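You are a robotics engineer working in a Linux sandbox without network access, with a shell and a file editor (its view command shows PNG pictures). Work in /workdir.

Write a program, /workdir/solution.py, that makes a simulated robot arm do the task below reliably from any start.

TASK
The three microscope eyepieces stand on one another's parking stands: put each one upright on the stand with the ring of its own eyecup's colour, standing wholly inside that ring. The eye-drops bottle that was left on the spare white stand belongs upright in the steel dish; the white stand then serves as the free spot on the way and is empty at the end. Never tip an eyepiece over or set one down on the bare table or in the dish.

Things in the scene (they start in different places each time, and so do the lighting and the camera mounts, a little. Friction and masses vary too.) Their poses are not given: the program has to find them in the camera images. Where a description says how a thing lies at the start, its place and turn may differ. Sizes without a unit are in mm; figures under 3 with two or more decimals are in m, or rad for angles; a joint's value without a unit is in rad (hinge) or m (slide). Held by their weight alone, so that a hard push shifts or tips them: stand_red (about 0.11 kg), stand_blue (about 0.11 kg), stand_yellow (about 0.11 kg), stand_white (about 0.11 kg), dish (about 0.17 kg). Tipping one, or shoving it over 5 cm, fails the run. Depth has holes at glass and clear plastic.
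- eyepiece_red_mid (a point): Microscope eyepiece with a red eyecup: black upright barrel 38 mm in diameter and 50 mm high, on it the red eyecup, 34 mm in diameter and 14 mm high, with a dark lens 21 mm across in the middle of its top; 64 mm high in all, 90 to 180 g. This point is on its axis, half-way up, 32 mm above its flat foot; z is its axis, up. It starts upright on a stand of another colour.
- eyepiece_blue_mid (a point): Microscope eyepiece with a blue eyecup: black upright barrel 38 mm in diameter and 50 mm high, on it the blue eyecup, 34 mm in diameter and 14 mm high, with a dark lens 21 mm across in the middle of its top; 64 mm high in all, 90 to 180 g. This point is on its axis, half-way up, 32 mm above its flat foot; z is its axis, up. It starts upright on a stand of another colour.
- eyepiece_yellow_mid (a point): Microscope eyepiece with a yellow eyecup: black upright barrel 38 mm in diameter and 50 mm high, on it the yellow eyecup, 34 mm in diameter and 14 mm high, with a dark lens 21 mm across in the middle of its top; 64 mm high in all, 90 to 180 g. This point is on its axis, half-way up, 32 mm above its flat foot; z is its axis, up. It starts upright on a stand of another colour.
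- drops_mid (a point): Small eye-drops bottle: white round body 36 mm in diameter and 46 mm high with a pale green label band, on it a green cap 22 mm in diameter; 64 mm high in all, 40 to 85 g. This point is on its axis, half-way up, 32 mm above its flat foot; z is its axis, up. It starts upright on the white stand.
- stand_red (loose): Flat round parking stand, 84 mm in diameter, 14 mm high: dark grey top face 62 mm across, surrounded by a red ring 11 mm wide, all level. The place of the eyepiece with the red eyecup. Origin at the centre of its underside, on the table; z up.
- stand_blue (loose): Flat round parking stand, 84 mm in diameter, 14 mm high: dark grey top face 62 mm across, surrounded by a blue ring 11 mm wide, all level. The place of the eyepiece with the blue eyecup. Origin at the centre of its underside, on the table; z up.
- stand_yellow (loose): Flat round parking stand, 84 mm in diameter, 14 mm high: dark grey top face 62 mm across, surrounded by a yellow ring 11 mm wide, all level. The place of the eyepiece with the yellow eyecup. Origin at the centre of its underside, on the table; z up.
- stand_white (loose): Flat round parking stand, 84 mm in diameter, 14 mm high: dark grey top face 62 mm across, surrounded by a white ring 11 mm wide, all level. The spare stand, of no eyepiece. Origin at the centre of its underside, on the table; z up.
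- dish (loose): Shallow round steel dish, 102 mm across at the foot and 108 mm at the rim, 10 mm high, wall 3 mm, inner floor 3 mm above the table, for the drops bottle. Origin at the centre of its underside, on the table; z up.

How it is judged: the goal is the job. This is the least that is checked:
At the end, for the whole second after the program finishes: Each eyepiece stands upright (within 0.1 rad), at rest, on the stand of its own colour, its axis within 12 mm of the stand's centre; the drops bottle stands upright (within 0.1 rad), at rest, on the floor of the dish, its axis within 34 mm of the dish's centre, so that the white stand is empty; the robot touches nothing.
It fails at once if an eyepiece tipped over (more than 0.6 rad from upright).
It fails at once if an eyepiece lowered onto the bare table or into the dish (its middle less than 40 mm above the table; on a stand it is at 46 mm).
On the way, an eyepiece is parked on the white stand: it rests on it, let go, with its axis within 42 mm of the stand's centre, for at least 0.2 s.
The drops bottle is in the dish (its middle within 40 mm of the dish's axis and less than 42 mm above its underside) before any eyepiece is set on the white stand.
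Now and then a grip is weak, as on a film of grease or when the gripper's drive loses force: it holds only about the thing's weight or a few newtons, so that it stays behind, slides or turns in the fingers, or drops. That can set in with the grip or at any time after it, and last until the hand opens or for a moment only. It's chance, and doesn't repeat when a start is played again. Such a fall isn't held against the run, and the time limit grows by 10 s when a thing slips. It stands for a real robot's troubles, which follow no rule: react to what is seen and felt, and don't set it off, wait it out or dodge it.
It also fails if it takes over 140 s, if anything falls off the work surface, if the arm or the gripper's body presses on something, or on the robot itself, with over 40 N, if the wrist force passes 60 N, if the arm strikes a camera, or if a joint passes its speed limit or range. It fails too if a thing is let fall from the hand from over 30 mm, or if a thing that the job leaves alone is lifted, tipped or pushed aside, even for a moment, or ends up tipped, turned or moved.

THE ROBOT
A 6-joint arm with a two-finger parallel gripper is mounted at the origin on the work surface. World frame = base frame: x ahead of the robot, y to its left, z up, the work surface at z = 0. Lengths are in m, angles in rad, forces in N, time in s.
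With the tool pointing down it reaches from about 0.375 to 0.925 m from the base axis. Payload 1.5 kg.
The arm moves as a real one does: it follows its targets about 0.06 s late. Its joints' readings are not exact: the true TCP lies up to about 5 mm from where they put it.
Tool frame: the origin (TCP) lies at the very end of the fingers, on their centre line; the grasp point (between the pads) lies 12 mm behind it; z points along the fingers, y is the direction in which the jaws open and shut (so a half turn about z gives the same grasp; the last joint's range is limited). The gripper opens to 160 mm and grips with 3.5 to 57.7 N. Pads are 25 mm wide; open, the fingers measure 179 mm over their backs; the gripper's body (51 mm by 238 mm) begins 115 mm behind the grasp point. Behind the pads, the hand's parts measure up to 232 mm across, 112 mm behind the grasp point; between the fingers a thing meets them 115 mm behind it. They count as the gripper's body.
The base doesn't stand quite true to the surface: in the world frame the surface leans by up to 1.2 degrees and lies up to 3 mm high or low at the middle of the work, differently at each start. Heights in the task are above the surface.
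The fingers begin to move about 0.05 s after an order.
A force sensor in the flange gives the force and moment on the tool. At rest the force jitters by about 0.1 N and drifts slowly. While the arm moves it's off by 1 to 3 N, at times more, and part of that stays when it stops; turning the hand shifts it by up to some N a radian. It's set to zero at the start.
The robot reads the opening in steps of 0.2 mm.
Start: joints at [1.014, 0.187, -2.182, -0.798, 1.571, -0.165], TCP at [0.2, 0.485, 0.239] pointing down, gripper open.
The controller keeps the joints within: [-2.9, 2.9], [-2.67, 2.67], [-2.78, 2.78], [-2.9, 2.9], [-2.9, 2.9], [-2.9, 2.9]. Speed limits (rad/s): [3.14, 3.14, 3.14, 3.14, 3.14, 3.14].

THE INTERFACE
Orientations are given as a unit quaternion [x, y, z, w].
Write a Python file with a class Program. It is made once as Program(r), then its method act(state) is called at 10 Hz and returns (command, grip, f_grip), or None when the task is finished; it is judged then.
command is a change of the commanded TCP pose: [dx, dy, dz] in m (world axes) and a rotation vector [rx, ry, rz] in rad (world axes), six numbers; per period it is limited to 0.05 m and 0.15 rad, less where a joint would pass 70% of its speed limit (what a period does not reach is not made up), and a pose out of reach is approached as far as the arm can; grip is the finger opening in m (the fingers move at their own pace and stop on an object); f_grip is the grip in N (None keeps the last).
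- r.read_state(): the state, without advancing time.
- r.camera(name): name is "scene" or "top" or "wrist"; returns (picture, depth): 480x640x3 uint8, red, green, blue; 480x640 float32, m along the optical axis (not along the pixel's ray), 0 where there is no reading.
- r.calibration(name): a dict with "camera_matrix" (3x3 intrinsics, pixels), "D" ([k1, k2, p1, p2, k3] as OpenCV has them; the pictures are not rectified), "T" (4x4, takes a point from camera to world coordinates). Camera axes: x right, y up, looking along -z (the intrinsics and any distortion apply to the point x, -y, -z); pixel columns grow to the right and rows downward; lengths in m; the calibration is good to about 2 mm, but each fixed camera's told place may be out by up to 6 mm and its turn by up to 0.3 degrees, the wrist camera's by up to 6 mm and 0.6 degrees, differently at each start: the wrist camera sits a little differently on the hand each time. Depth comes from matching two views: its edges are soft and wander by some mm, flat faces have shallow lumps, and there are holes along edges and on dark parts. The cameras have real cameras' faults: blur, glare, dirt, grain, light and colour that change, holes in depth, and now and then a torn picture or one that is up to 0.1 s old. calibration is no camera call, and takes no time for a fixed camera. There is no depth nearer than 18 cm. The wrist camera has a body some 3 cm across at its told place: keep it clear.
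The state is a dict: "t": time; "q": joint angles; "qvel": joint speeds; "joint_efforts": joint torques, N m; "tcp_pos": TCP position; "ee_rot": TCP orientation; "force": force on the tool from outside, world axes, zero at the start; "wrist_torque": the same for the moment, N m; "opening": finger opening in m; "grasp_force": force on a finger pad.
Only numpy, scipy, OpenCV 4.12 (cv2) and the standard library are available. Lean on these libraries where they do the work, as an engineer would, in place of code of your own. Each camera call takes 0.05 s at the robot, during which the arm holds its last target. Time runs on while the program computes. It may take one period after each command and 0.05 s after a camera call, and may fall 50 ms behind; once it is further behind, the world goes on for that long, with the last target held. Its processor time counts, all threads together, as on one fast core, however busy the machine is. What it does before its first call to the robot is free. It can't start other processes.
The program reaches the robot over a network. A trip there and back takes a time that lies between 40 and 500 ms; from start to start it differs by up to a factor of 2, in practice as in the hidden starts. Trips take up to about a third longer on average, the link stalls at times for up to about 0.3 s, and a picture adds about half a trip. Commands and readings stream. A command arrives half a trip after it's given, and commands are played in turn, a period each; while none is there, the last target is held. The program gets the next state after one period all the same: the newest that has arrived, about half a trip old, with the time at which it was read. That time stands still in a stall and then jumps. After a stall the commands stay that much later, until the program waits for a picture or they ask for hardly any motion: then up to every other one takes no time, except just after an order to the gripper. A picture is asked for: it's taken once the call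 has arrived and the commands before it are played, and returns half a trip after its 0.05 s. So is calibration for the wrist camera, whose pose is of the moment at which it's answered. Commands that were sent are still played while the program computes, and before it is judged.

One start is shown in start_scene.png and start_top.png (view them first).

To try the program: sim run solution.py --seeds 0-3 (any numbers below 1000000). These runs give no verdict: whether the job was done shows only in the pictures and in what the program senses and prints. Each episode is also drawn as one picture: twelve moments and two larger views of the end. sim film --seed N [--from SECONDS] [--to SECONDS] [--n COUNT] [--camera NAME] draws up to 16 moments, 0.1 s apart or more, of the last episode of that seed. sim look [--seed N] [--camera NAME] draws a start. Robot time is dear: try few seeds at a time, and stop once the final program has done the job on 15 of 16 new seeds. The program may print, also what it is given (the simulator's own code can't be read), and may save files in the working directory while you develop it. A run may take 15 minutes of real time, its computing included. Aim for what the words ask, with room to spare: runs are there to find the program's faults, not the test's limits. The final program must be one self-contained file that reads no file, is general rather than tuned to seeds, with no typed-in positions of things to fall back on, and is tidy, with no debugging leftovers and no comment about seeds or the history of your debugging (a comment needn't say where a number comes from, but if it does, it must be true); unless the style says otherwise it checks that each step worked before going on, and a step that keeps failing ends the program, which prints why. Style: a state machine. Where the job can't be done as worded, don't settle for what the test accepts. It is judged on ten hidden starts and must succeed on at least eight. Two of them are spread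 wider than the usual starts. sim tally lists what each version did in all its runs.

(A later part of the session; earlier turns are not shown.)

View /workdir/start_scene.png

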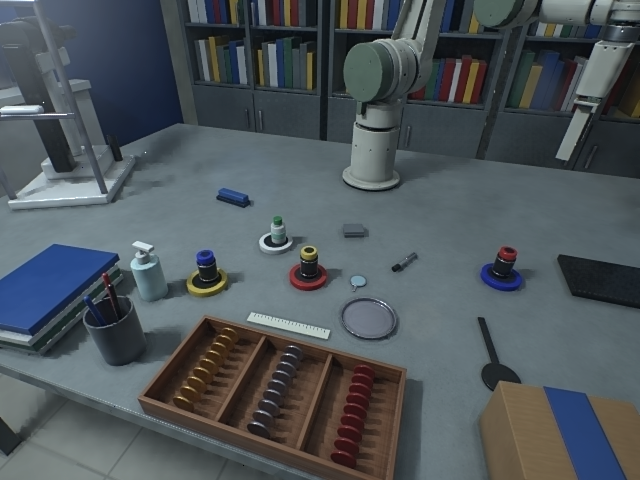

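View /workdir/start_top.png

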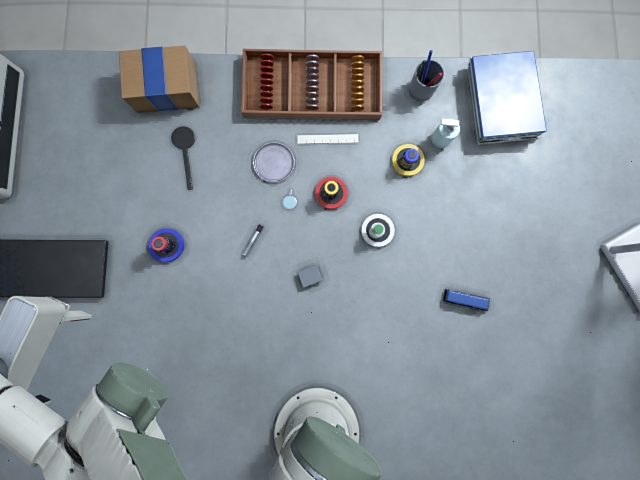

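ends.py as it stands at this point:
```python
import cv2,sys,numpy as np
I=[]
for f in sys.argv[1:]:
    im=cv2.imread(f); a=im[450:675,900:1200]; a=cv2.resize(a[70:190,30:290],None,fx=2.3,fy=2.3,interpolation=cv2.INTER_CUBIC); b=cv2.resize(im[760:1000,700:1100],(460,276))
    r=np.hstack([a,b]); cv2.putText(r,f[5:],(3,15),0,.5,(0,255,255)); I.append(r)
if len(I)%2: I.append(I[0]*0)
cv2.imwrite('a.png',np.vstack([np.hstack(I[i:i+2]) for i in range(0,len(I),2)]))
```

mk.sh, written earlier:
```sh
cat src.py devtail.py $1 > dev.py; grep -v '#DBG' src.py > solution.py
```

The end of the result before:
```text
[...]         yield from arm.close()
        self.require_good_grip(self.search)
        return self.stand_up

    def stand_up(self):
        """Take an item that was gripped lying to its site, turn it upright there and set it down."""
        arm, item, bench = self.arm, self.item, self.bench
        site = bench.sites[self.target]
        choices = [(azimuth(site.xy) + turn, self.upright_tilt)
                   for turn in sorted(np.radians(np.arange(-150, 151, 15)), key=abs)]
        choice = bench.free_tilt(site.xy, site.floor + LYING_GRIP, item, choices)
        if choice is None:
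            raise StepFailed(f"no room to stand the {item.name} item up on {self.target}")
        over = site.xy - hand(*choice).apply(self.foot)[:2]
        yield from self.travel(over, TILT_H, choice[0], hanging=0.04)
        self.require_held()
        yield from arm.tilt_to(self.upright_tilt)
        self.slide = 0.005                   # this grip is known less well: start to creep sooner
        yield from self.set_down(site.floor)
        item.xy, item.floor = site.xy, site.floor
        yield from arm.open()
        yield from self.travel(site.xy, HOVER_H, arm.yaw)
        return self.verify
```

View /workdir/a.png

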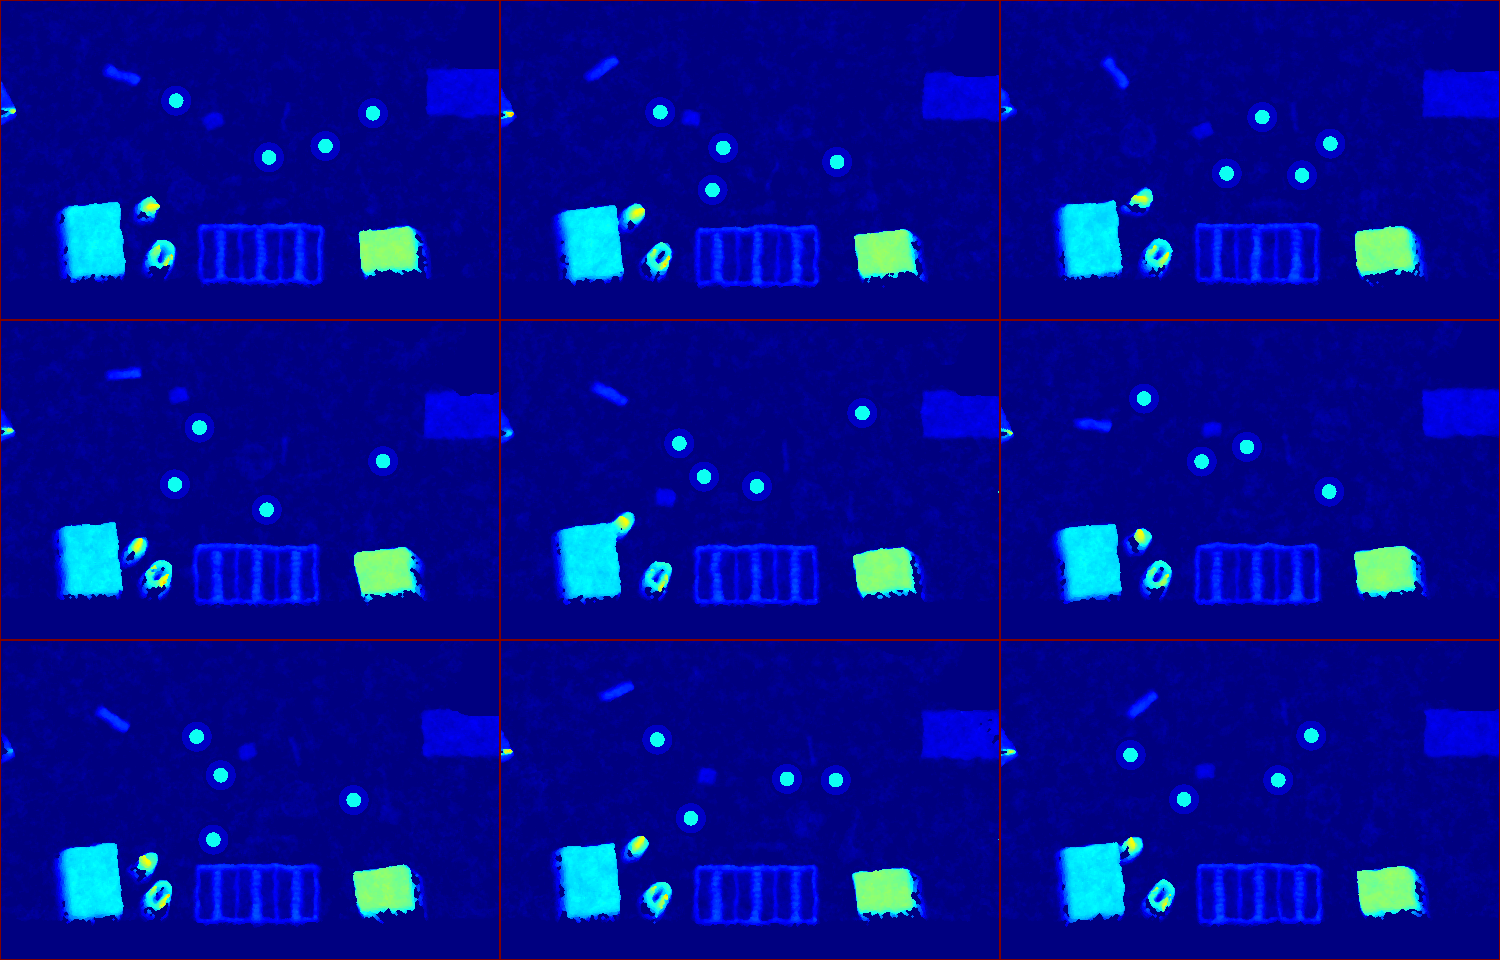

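```bash
cd /workdir; grep -n -i 'dbg\|seed' solution.py; sim run solution.py --seeds 100-103 | tee f1.txt; python3 ends.py $(grep -o 'pics/film[^ ]*png' f1.txt)
```

View /workdir/a.png

```text
seed 100: ran (93.09 s, 2.42 s of it while the program computed)
  peaks (forces smoothed over 0.04 s; joint_speed as a share of its limit): {'wrist_N': 9.67, 'joint_speed': 0.41}
  printed:
       0.1 s  yellow item on red, red item on blue, blue item on yellow, green item on white
      10.8 s  wrist camera offset [ 4.  -0.6] mm
      25.6 s  green item stands on dish, 1.8 mm from the centre
      39.6 s  blue item stands on white, 1.9 mm from the centre
      45.6 s  grasp failed: poor grip on the yellow item (opening 38 mm, force 8 N, slid 0 mm)
      50.8 s  grasp failed: poor grip on the yellow item (opening 38 mm, force 4 N, slid 0 mm)
      64.9 s  yellow item stands on yellow, 0.9 mm from the centre
      78.1 s  red item stands on red, 0.7 mm from the centre
      91.4 s  blue item stands on blue, 0.4 mm from the centre
      91.7 s  done: every eyepiece is on its own stand and the bottle is in the dish
seed 101: ran (94.45 s, 2.2 s of it while the program computed)
  peaks (forces smoothed over 0.04 s; joint_speed as a share of its limit): {'wrist_N': 9.59, 'joint_speed': 0.49}
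  printed:
       0.1 s  yellow item on red, red item on blue, blue item on yellow, green item on white
      10.9 s  wrist camera offset [ 3.6 -1.3] mm
      15.7 s  grasp failed: poor grip on the green item (opening 36 mm, force 5 N, slid 0 mm)
      30.3 s  green item stands on dish, 1.4 mm from the centre
      46.3 s  yellow item stands on white, 1.6 mm from the centre
      64.3 s  red item stands on red, 2.3 mm from the centre
      79.3 s  blue item stands on blue, 1.0 mm from the centre
      92.8 s  yellow item stands on yellow, 1.2 mm from the centre
      93.1 s  done: every eyepiece is on its own stand and the bottle is in the dish
seed 102: ran (90.98 s, 1.97 s of it while the program computed)
  peaks (forces smoothed over 0.04 s; joint_speed as a share of its limit): {'wrist_N': 10.97, 'joint_speed': 0.51}
  printed:
       0.1 s  yellow item on red, red item on blue, blue item on yellow, green item on white
       9.5 s  wrist camera offset [-2.1 -0.8] mm
      22.5 s  green item stands on dish, 3.4 mm from the centre
      39.4 s  red item stands on white, 1.7 mm from the centre
      54.9 s  blue item stands on blue, 1.3 mm from the centre
      68.7 s  yellow item stands on yellow, 1.4 mm from the centre
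      89.3 s  red item stands on red, 1.4 mm from the centre
      89.6 s  done: every eyepiece is on its own stand and the bottle is in the dish
seed 103: ran (81.17 s, 1.77 s of it while the program computed)
  peaks (forces smoothed over 0.04 s; joint_speed as a share of its limit): {'wrist_N': 10.16, 'joint_speed': 0.46}
  printed:
       0.1 s  yellow item on red, red item on blue, blue item on yellow, green item on white
      11.1 s  wrist camera offset [ 3.8 -3.5] mm
      24.2 s  green item stands on dish, 1.3 mm from the centre
      38.8 s  blue item stands on white, 1.6 mm from the centre
      52.4 s  yellow item stands on yellow, 1.5 mm from the centre
      65.4 s  red item stands on red, 1.5 mm from the centre
      79.4 s  blue item stands on blue, 1.1 mm from the centre
      79.8 s  done: every eyepiece is on its own stand and the bottle is in the dish
seed 100 drawn, picture: /workdir/pics/film_23_100.png
seed 101 drawn, picture: /workdir/pics/film_23_101.png
seed 102 drawn, picture: /workdir/pics/film_23_102.png
seed 103 drawn, picture: /workdir/pics/film_23_103.png
4 run
```

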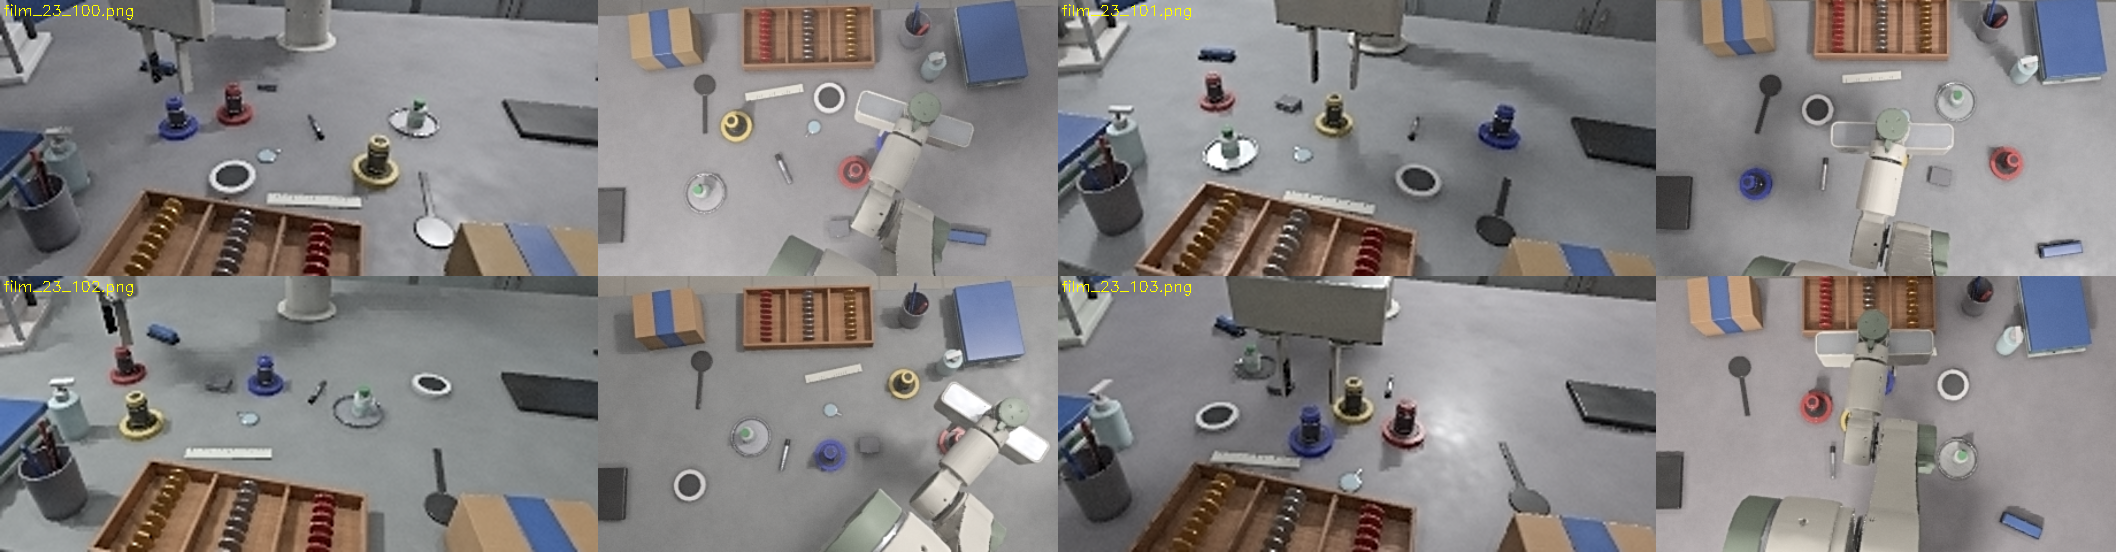

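```bash
cd /workdir; sim run solution.py --seeds 104-109 > f2.txt; grep -v 'drawn\|printed\|item on\|offset' f2.txt; python3 ends.py $(grep -o 'pics/film[^ ]*png' f2.txt)
```

View /workdir/a.png

```text
seed 104: ran (94.37 s, 1.98 s of it while the program computed)
  peaks (forces smoothed over 0.04 s; joint_speed as a share of its limit): {'wrist_N': 5.67, 'joint_speed': 0.41}
      28.3 s  green item stands on dish, 1.3 mm from the centre
      46.5 s  blue item stands on white, 2.7 mm from the centre
      62.9 s  yellow item stands on yellow, 1.7 mm from the centre
      76.9 s  red item stands on red, 1.7 mm from the centre
      92.6 s  blue item stands on blue, 1.8 mm from the centre
      93.0 s  done: every eyepiece is on its own stand and the bottle is in the dish
seed 105: ran (99.94 s, 2.23 s of it while the program computed)
  peaks (forces smoothed over 0.04 s; joint_speed as a share of its limit): {'wrist_N': 15.61, 'joint_speed': 0.44}
      25.1 s  green item stands on dish, 1.5 mm from the centre
      41.5 s  blue item stands on white, 1.1 mm from the centre
      56.3 s  yellow item stands on yellow, 1.2 mm from the centre
      63.3 s  grasp failed: poor grip on the red item (opening 38 mm, force 8 N, slid 0 mm)
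      82.1 s  red item stands on red, 1.3 mm from the centre
      98.1 s  blue item stands on blue, 1.1 mm from the centre
      98.6 s  done: every eyepiece is on its own stand and the bottle is in the dish
seed 106: ran (87.23 s, 2.02 s of it while the program computed)
  peaks (forces smoothed over 0.04 s; joint_speed as a share of its limit): {'wrist_N': 7.84, 'joint_speed': 0.53}
      24.3 s  green item stands on dish, 3.7 mm from the centre
      38.4 s  blue item stands on white, 2.3 mm from the centre
      54.8 s  yellow item stands on yellow, 2.0 mm from the centre
      67.8 s  red item stands on red, 1.9 mm from the centre
      85.5 s  blue item stands on blue, 1.7 mm from the centre
      85.9 s  done: every eyepiece is on its own stand and the bottle is in the dish
seed 107: ran (88.71 s, 2.21 s of it while the program computed)
  peaks (forces smoothed over 0.04 s; joint_speed as a share of its limit): {'wrist_N': 10.44, 'joint_speed': 0.43}
      22.0 s  green item stands on dish, 1.0 mm from the centre
      34.5 s  blue item stands on white, 1.6 mm from the centre
      52.3 s  yellow item stands on yellow, 1.5 mm from the centre
      66.4 s  red item stands on red, 1.8 mm from the centre
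      72.9 s  grasp failed: poor grip on the blue item (opening 38 mm, force 6 N, slid 0 mm)
      87.0 s  blue item stands on blue, 1.4 mm from the centre
      87.4 s  done: every eyepiece is on its own stand and the bottle is in the dish
seed 108: ran (84.24 s, 1.76 s of it while the program computed)
  peaks (forces smoothed over 0.04 s; joint_speed as a share of its limit): {'wrist_N': 8.43, 'joint_speed': 0.41}
      25.0 s  green item stands on dish, 3.2 mm from the centre
      38.4 s  yellow item stands on white, 1.7 mm from the centre
      52.5 s  red item stands on red, 1.7 mm from the centre
      66.4 s  blue item stands on blue, 1.9 mm from the centre
      82.4 s  yellow item stands on yellow, 2.4 mm from the centre
      82.9 s  done: every eyepiece is on its own stand and the bottle is in the dish
seed 109: ran (96.07 s, 1.95 s of it while the program computed)
  peaks (forces smoothed over 0.04 s; joint_speed as a share of its limit): {'wrist_N': 11.08, 'joint_speed': 0.41}
      30.1 s  green item stands on dish, 3.0 mm from the centre
      46.2 s  yellow item stands on white, 2.0 mm from the centre
      63.4 s  red item stands on red, 1.0 mm from the centre
      79.9 s  blue item stands on blue, 1.6 mm from the centre
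      94.2 s  yellow item stands on yellow, 1.8 mm from the centre
      94.7 s  done: every eyepiece is on its own stand and the bottle is in the dish
6 run
```

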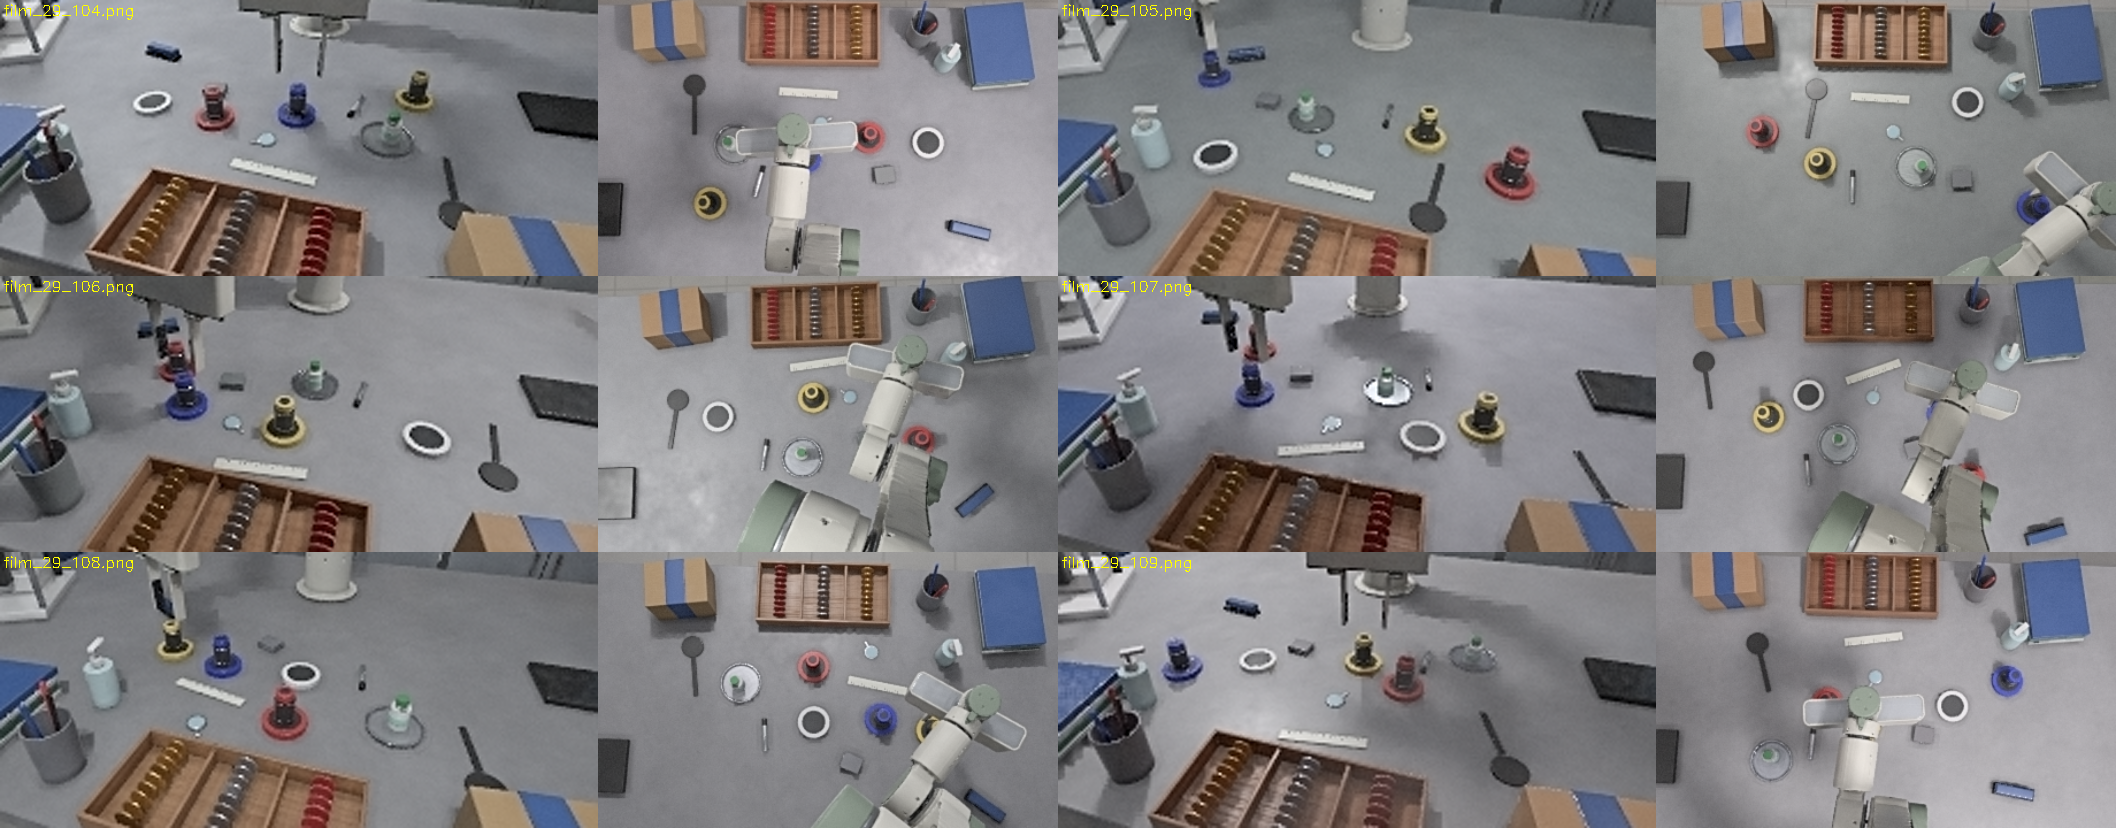

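```bash
cd /workdir; sim run solution.py --seeds 110-115 > f3.txt; grep -v 'drawn\|printed\|offset' f3.txt; python3 ends.py $(grep -o 'pics/film[^ ]*png' f3.txt)
```

View /workdir/a.png

```text
seed 110: ran (88.87 s, 1.99 s of it while the program computed)
  peaks (forces smoothed over 0.04 s; joint_speed as a share of its limit): {'wrist_N': 10.81, 'joint_speed': 0.56}
       0.1 s  yellow item on red, red item on blue, blue item on yellow, green item on white
      25.2 s  green item stands on dish, 3.0 mm from the centre
      38.9 s  yellow item stands on white, 2.0 mm from the centre
      56.8 s  red item stands on red, 0.5 mm from the centre
      71.2 s  blue item stands on blue, 1.8 mm from the centre
      87.1 s  yellow item stands on yellow, 2.1 mm from the centre
      87.5 s  done: every eyepiece is on its own stand and the bottle is in the dish
seed 111: ran (86.87 s, 1.88 s of it while the program computed)
  peaks (forces smoothed over 0.04 s; joint_speed as a share of its limit): {'wrist_N': 13.28, 'joint_speed': 0.41}
       0.1 s  yellow item on red, red item on blue, blue item on yellow, green item on white
      24.9 s  green item stands on dish, 1.6 mm from the centre
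      41.8 s  red item stands on white, 2.7 mm from the centre
      55.6 s  blue item stands on blue, 0.8 mm from the centre
      70.6 s  yellow item stands on yellow, 2.0 mm from the centre
      85.2 s  red item stands on red, 1.8 mm from the centre
      85.5 s  done: every eyepiece is on its own stand and the bottle is in the dish
seed 112: ran (94.28 s, 2.18 s of it while the program computed)
  peaks (forces smoothed over 0.04 s; joint_speed as a share of its limit): {'wrist_N': 9.64, 'joint_speed': 0.53}
       0.1 s  yellow item on red, red item on blue, blue item on yellow, green item on white
      24.5 s  green item stands on dish, 3.2 mm from the centre
      30.6 s  grasp failed: poor grip on the blue item (opening 38 mm, force 5 N, slid 0 mm)
      36.0 s  grasp failed: poor grip on the blue item (opening 38 mm, force 8 N, slid 0 mm)
      48.8 s  blue item stands on white, 2.1 mm from the centre
      62.5 s  yellow item stands on yellow, 2.2 mm from the centre
      75.3 s  red item stands on red, 2.2 mm from the centre
      92.5 s  blue item stands on blue, 0.9 mm from the centre
      92.9 s  done: every eyepiece is on its own stand and the bottle is in the dish
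seed 113: ran (85.83 s, 1.98 s of it while the program computed)
  peaks (forces smoothed over 0.04 s; joint_speed as a share of its limit): {'wrist_N': 12.28, 'joint_speed': 0.49}
       0.1 s  yellow item on red, red item on blue, blue item on yellow, green item on white
      25.3 s  green item stands on dish, 1.2 mm from the centre
      39.0 s  blue item stands on white, 1.3 mm from the centre
      54.4 s  yellow item stands on yellow, 0.9 mm from the centre
      68.7 s  red item stands on red, 0.7 mm from the centre
      84.0 s  blue item stands on blue, 0.9 mm from the centre
      84.4 s  done: every eyepiece is on its own stand and the bottle is in the dish
seed 114: ran (99.42 s, 2.26 s of it while the program computed)
  peaks (forces smoothed over 0.04 s; joint_speed as a share of its limit): {'wrist_N': 13.21, 'joint_speed': 0.46}
       0.1 s  yellow item on red, red item on blue, blue item on yellow, green item on white
      15.5 s  grasp failed: poor grip on the green item (opening 36 mm, force 10 N, slid 0 mm)
      29.1 s  green item stands on dish, 3.1 mm from the centre
      42.3 s  yellow item stands on white, 2.0 mm from the centre
      58.3 s  red item stands on red, 2.1 mm from the centre
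      76.0 s  blue item stands on blue, 1.9 mm from the centre
      82.7 s  lift failed: the yellow item stayed behind
      97.6 s  yellow item stands on yellow, 0.9 mm from the centre
      98.0 s  done: every eyepiece is on its own stand and the bottle is in the dish
seed 115: ran (89.48 s, 1.89 s of it while the program computed)
  peaks (forces smoothed over 0.04 s; joint_speed as a share of its limit): {'wrist_N': 11.18, 'joint_speed': 0.41}
       0.1 s  yellow item on red, red item on blue, blue item on yellow, green item on white
      24.8 s  green item stands on dish, 2.1 mm from the centre
      38.0 s  blue item stands on white, 1.7 mm from the centre
      53.1 s  yellow item stands on yellow, 1.8 mm from the centre
      72.2 s  red item stands on red, 1.4 mm from the centre
      87.7 s  blue item stands on blue, 1.7 mm from the centre
      88.1 s  done: every eyepiece is on its own stand and the bottle is in the dish
6 run
```

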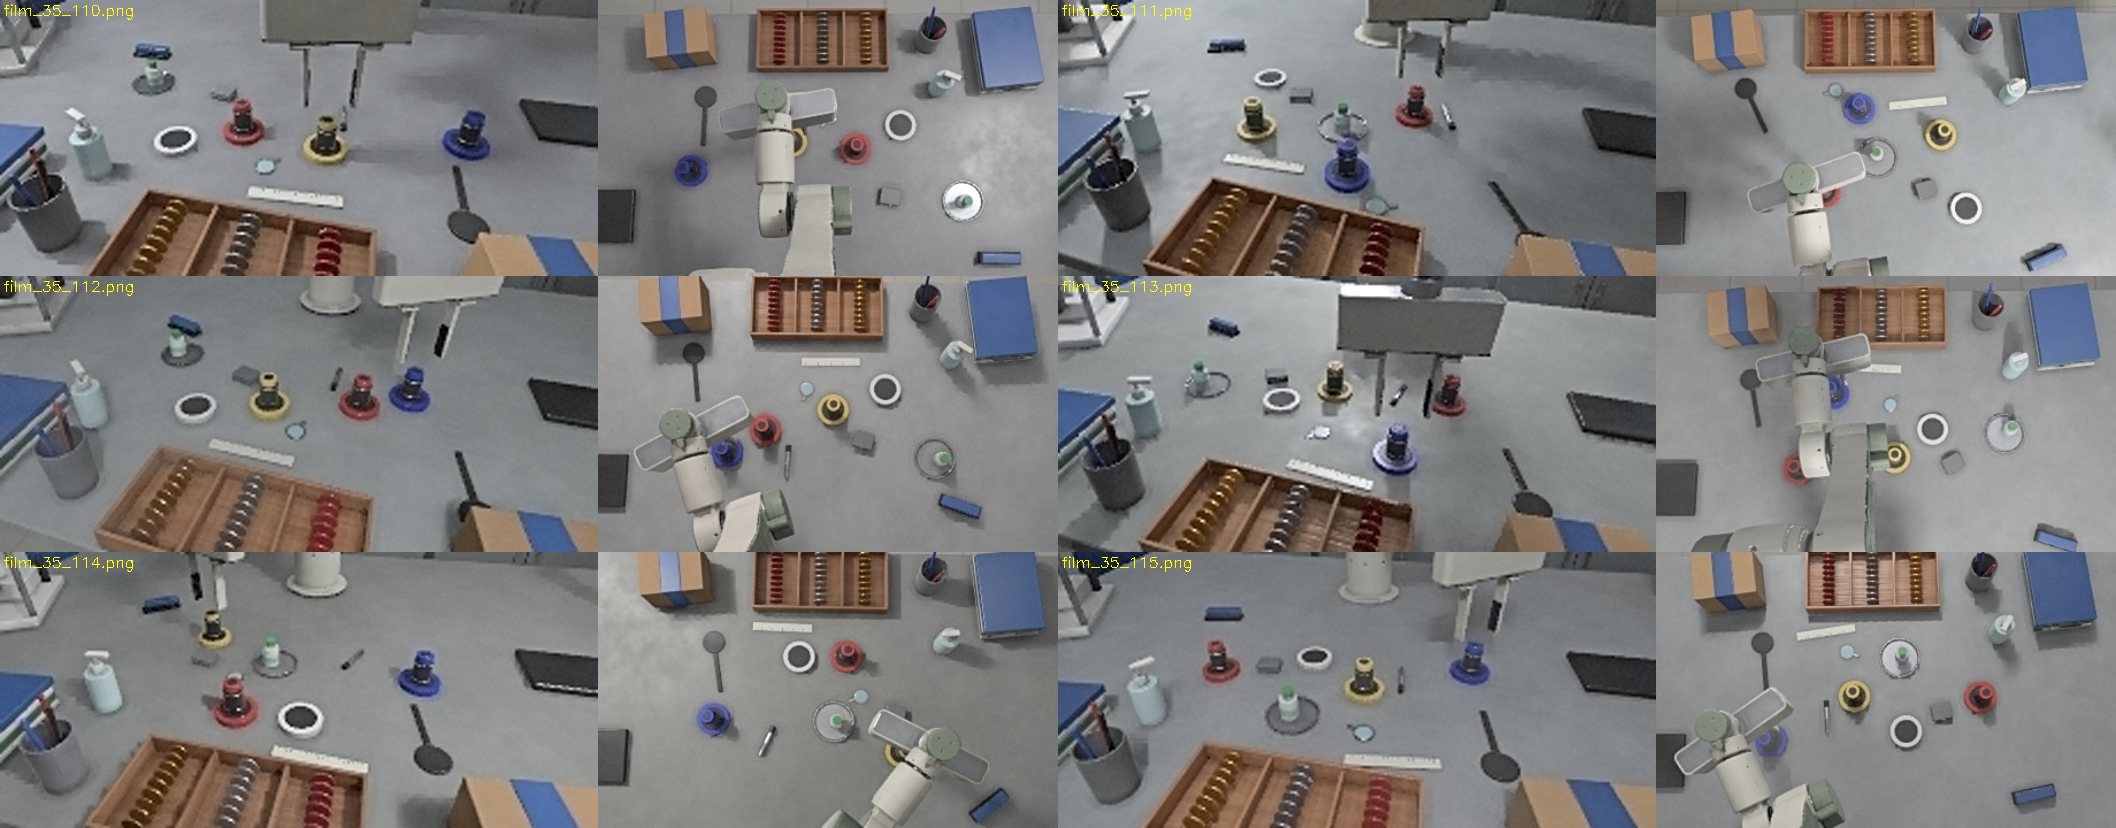

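```bash
cd /workdir; sim tally; cat f1.txt f2.txt f3.txt | grep 'item on' | cut -c12- | sort | uniq -c; grep -n 'open(\|pickle\|import' solution.py; wc -l solution.py; mkdir -p dev; mv *.txt t?.py v.py w.py g.py k.py ends.py drop.py weak.py probe.py dev.py devtail.py src.py mk.sh a.png b.png m.png data dev/; rm -rf __pycache__; ls
```

```text
version 1, probe.py: 2 runs, on seeds 1-2; peak wrist force 4 N, highest fall 0 mm, largest shift of a thing to be left alone 0 mm
version 2, dev.py: 2 runs, on seeds 1-2; peak wrist force 14 N, highest fall 0 mm, largest shift of a thing to be left alone 0 mm
version 3, dev.py: 4 runs, on seeds 3-6; peak wrist force 13 N, highest fall 0 mm, largest shift of a thing to be left alone 0 mm
version 4, dev.py: 2 runs, on seeds 7-8; peak wrist force 5 N, highest fall 48 mm, largest shift of a thing to be left alone 4 mm
version 5, probe.py: 1 runs, on seeds 1; peak wrist force 3 N, highest fall 0 mm, largest shift of a thing to be left alone 0 mm
version 6, dev.py: 2 runs, on seeds 8-9; peak wrist force 10 N, highest fall 55 mm, largest shift of a thing to be left alone 8 mm
version 7, dev.py: 4 runs, on seeds 10-13; peak wrist force 15 N, highest fall 0 mm, largest shift of a thing to be left alone 0 mm
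version 8, dev.py: 2 runs, on seeds 14-15; peak wrist force 10 N, highest fall 0 mm, largest shift of a thing to be left alone 0 mm
version 9, solution.py as it stands: 16 runs, on seeds 100-115; peak wrist force 16 N, highest fall 0 mm, largest shift of a thing to be left alone 0 mm
     16 s  yellow item on red, red item on blue, blue item on yellow, green item on white
14:from collections import Counter
15:from dataclasses import dataclass
16:from itertools import permutations, product
18:import cv2
19:import numpy as np
20:from scipy.ndimage import distance_transform_edt, gaussian_filter1d
21:from scipy.optimize import least_squares, linear_sum_assignment
22:from scipy.spatial.transform import Rotation
582:    def open(self):
760:        yield from self.arm.open()
914:        yield from self.arm.open()
982:        yield from arm.open()
984 solution.py
dev
pics
solution.py
start_scene.png
start_top.png
```

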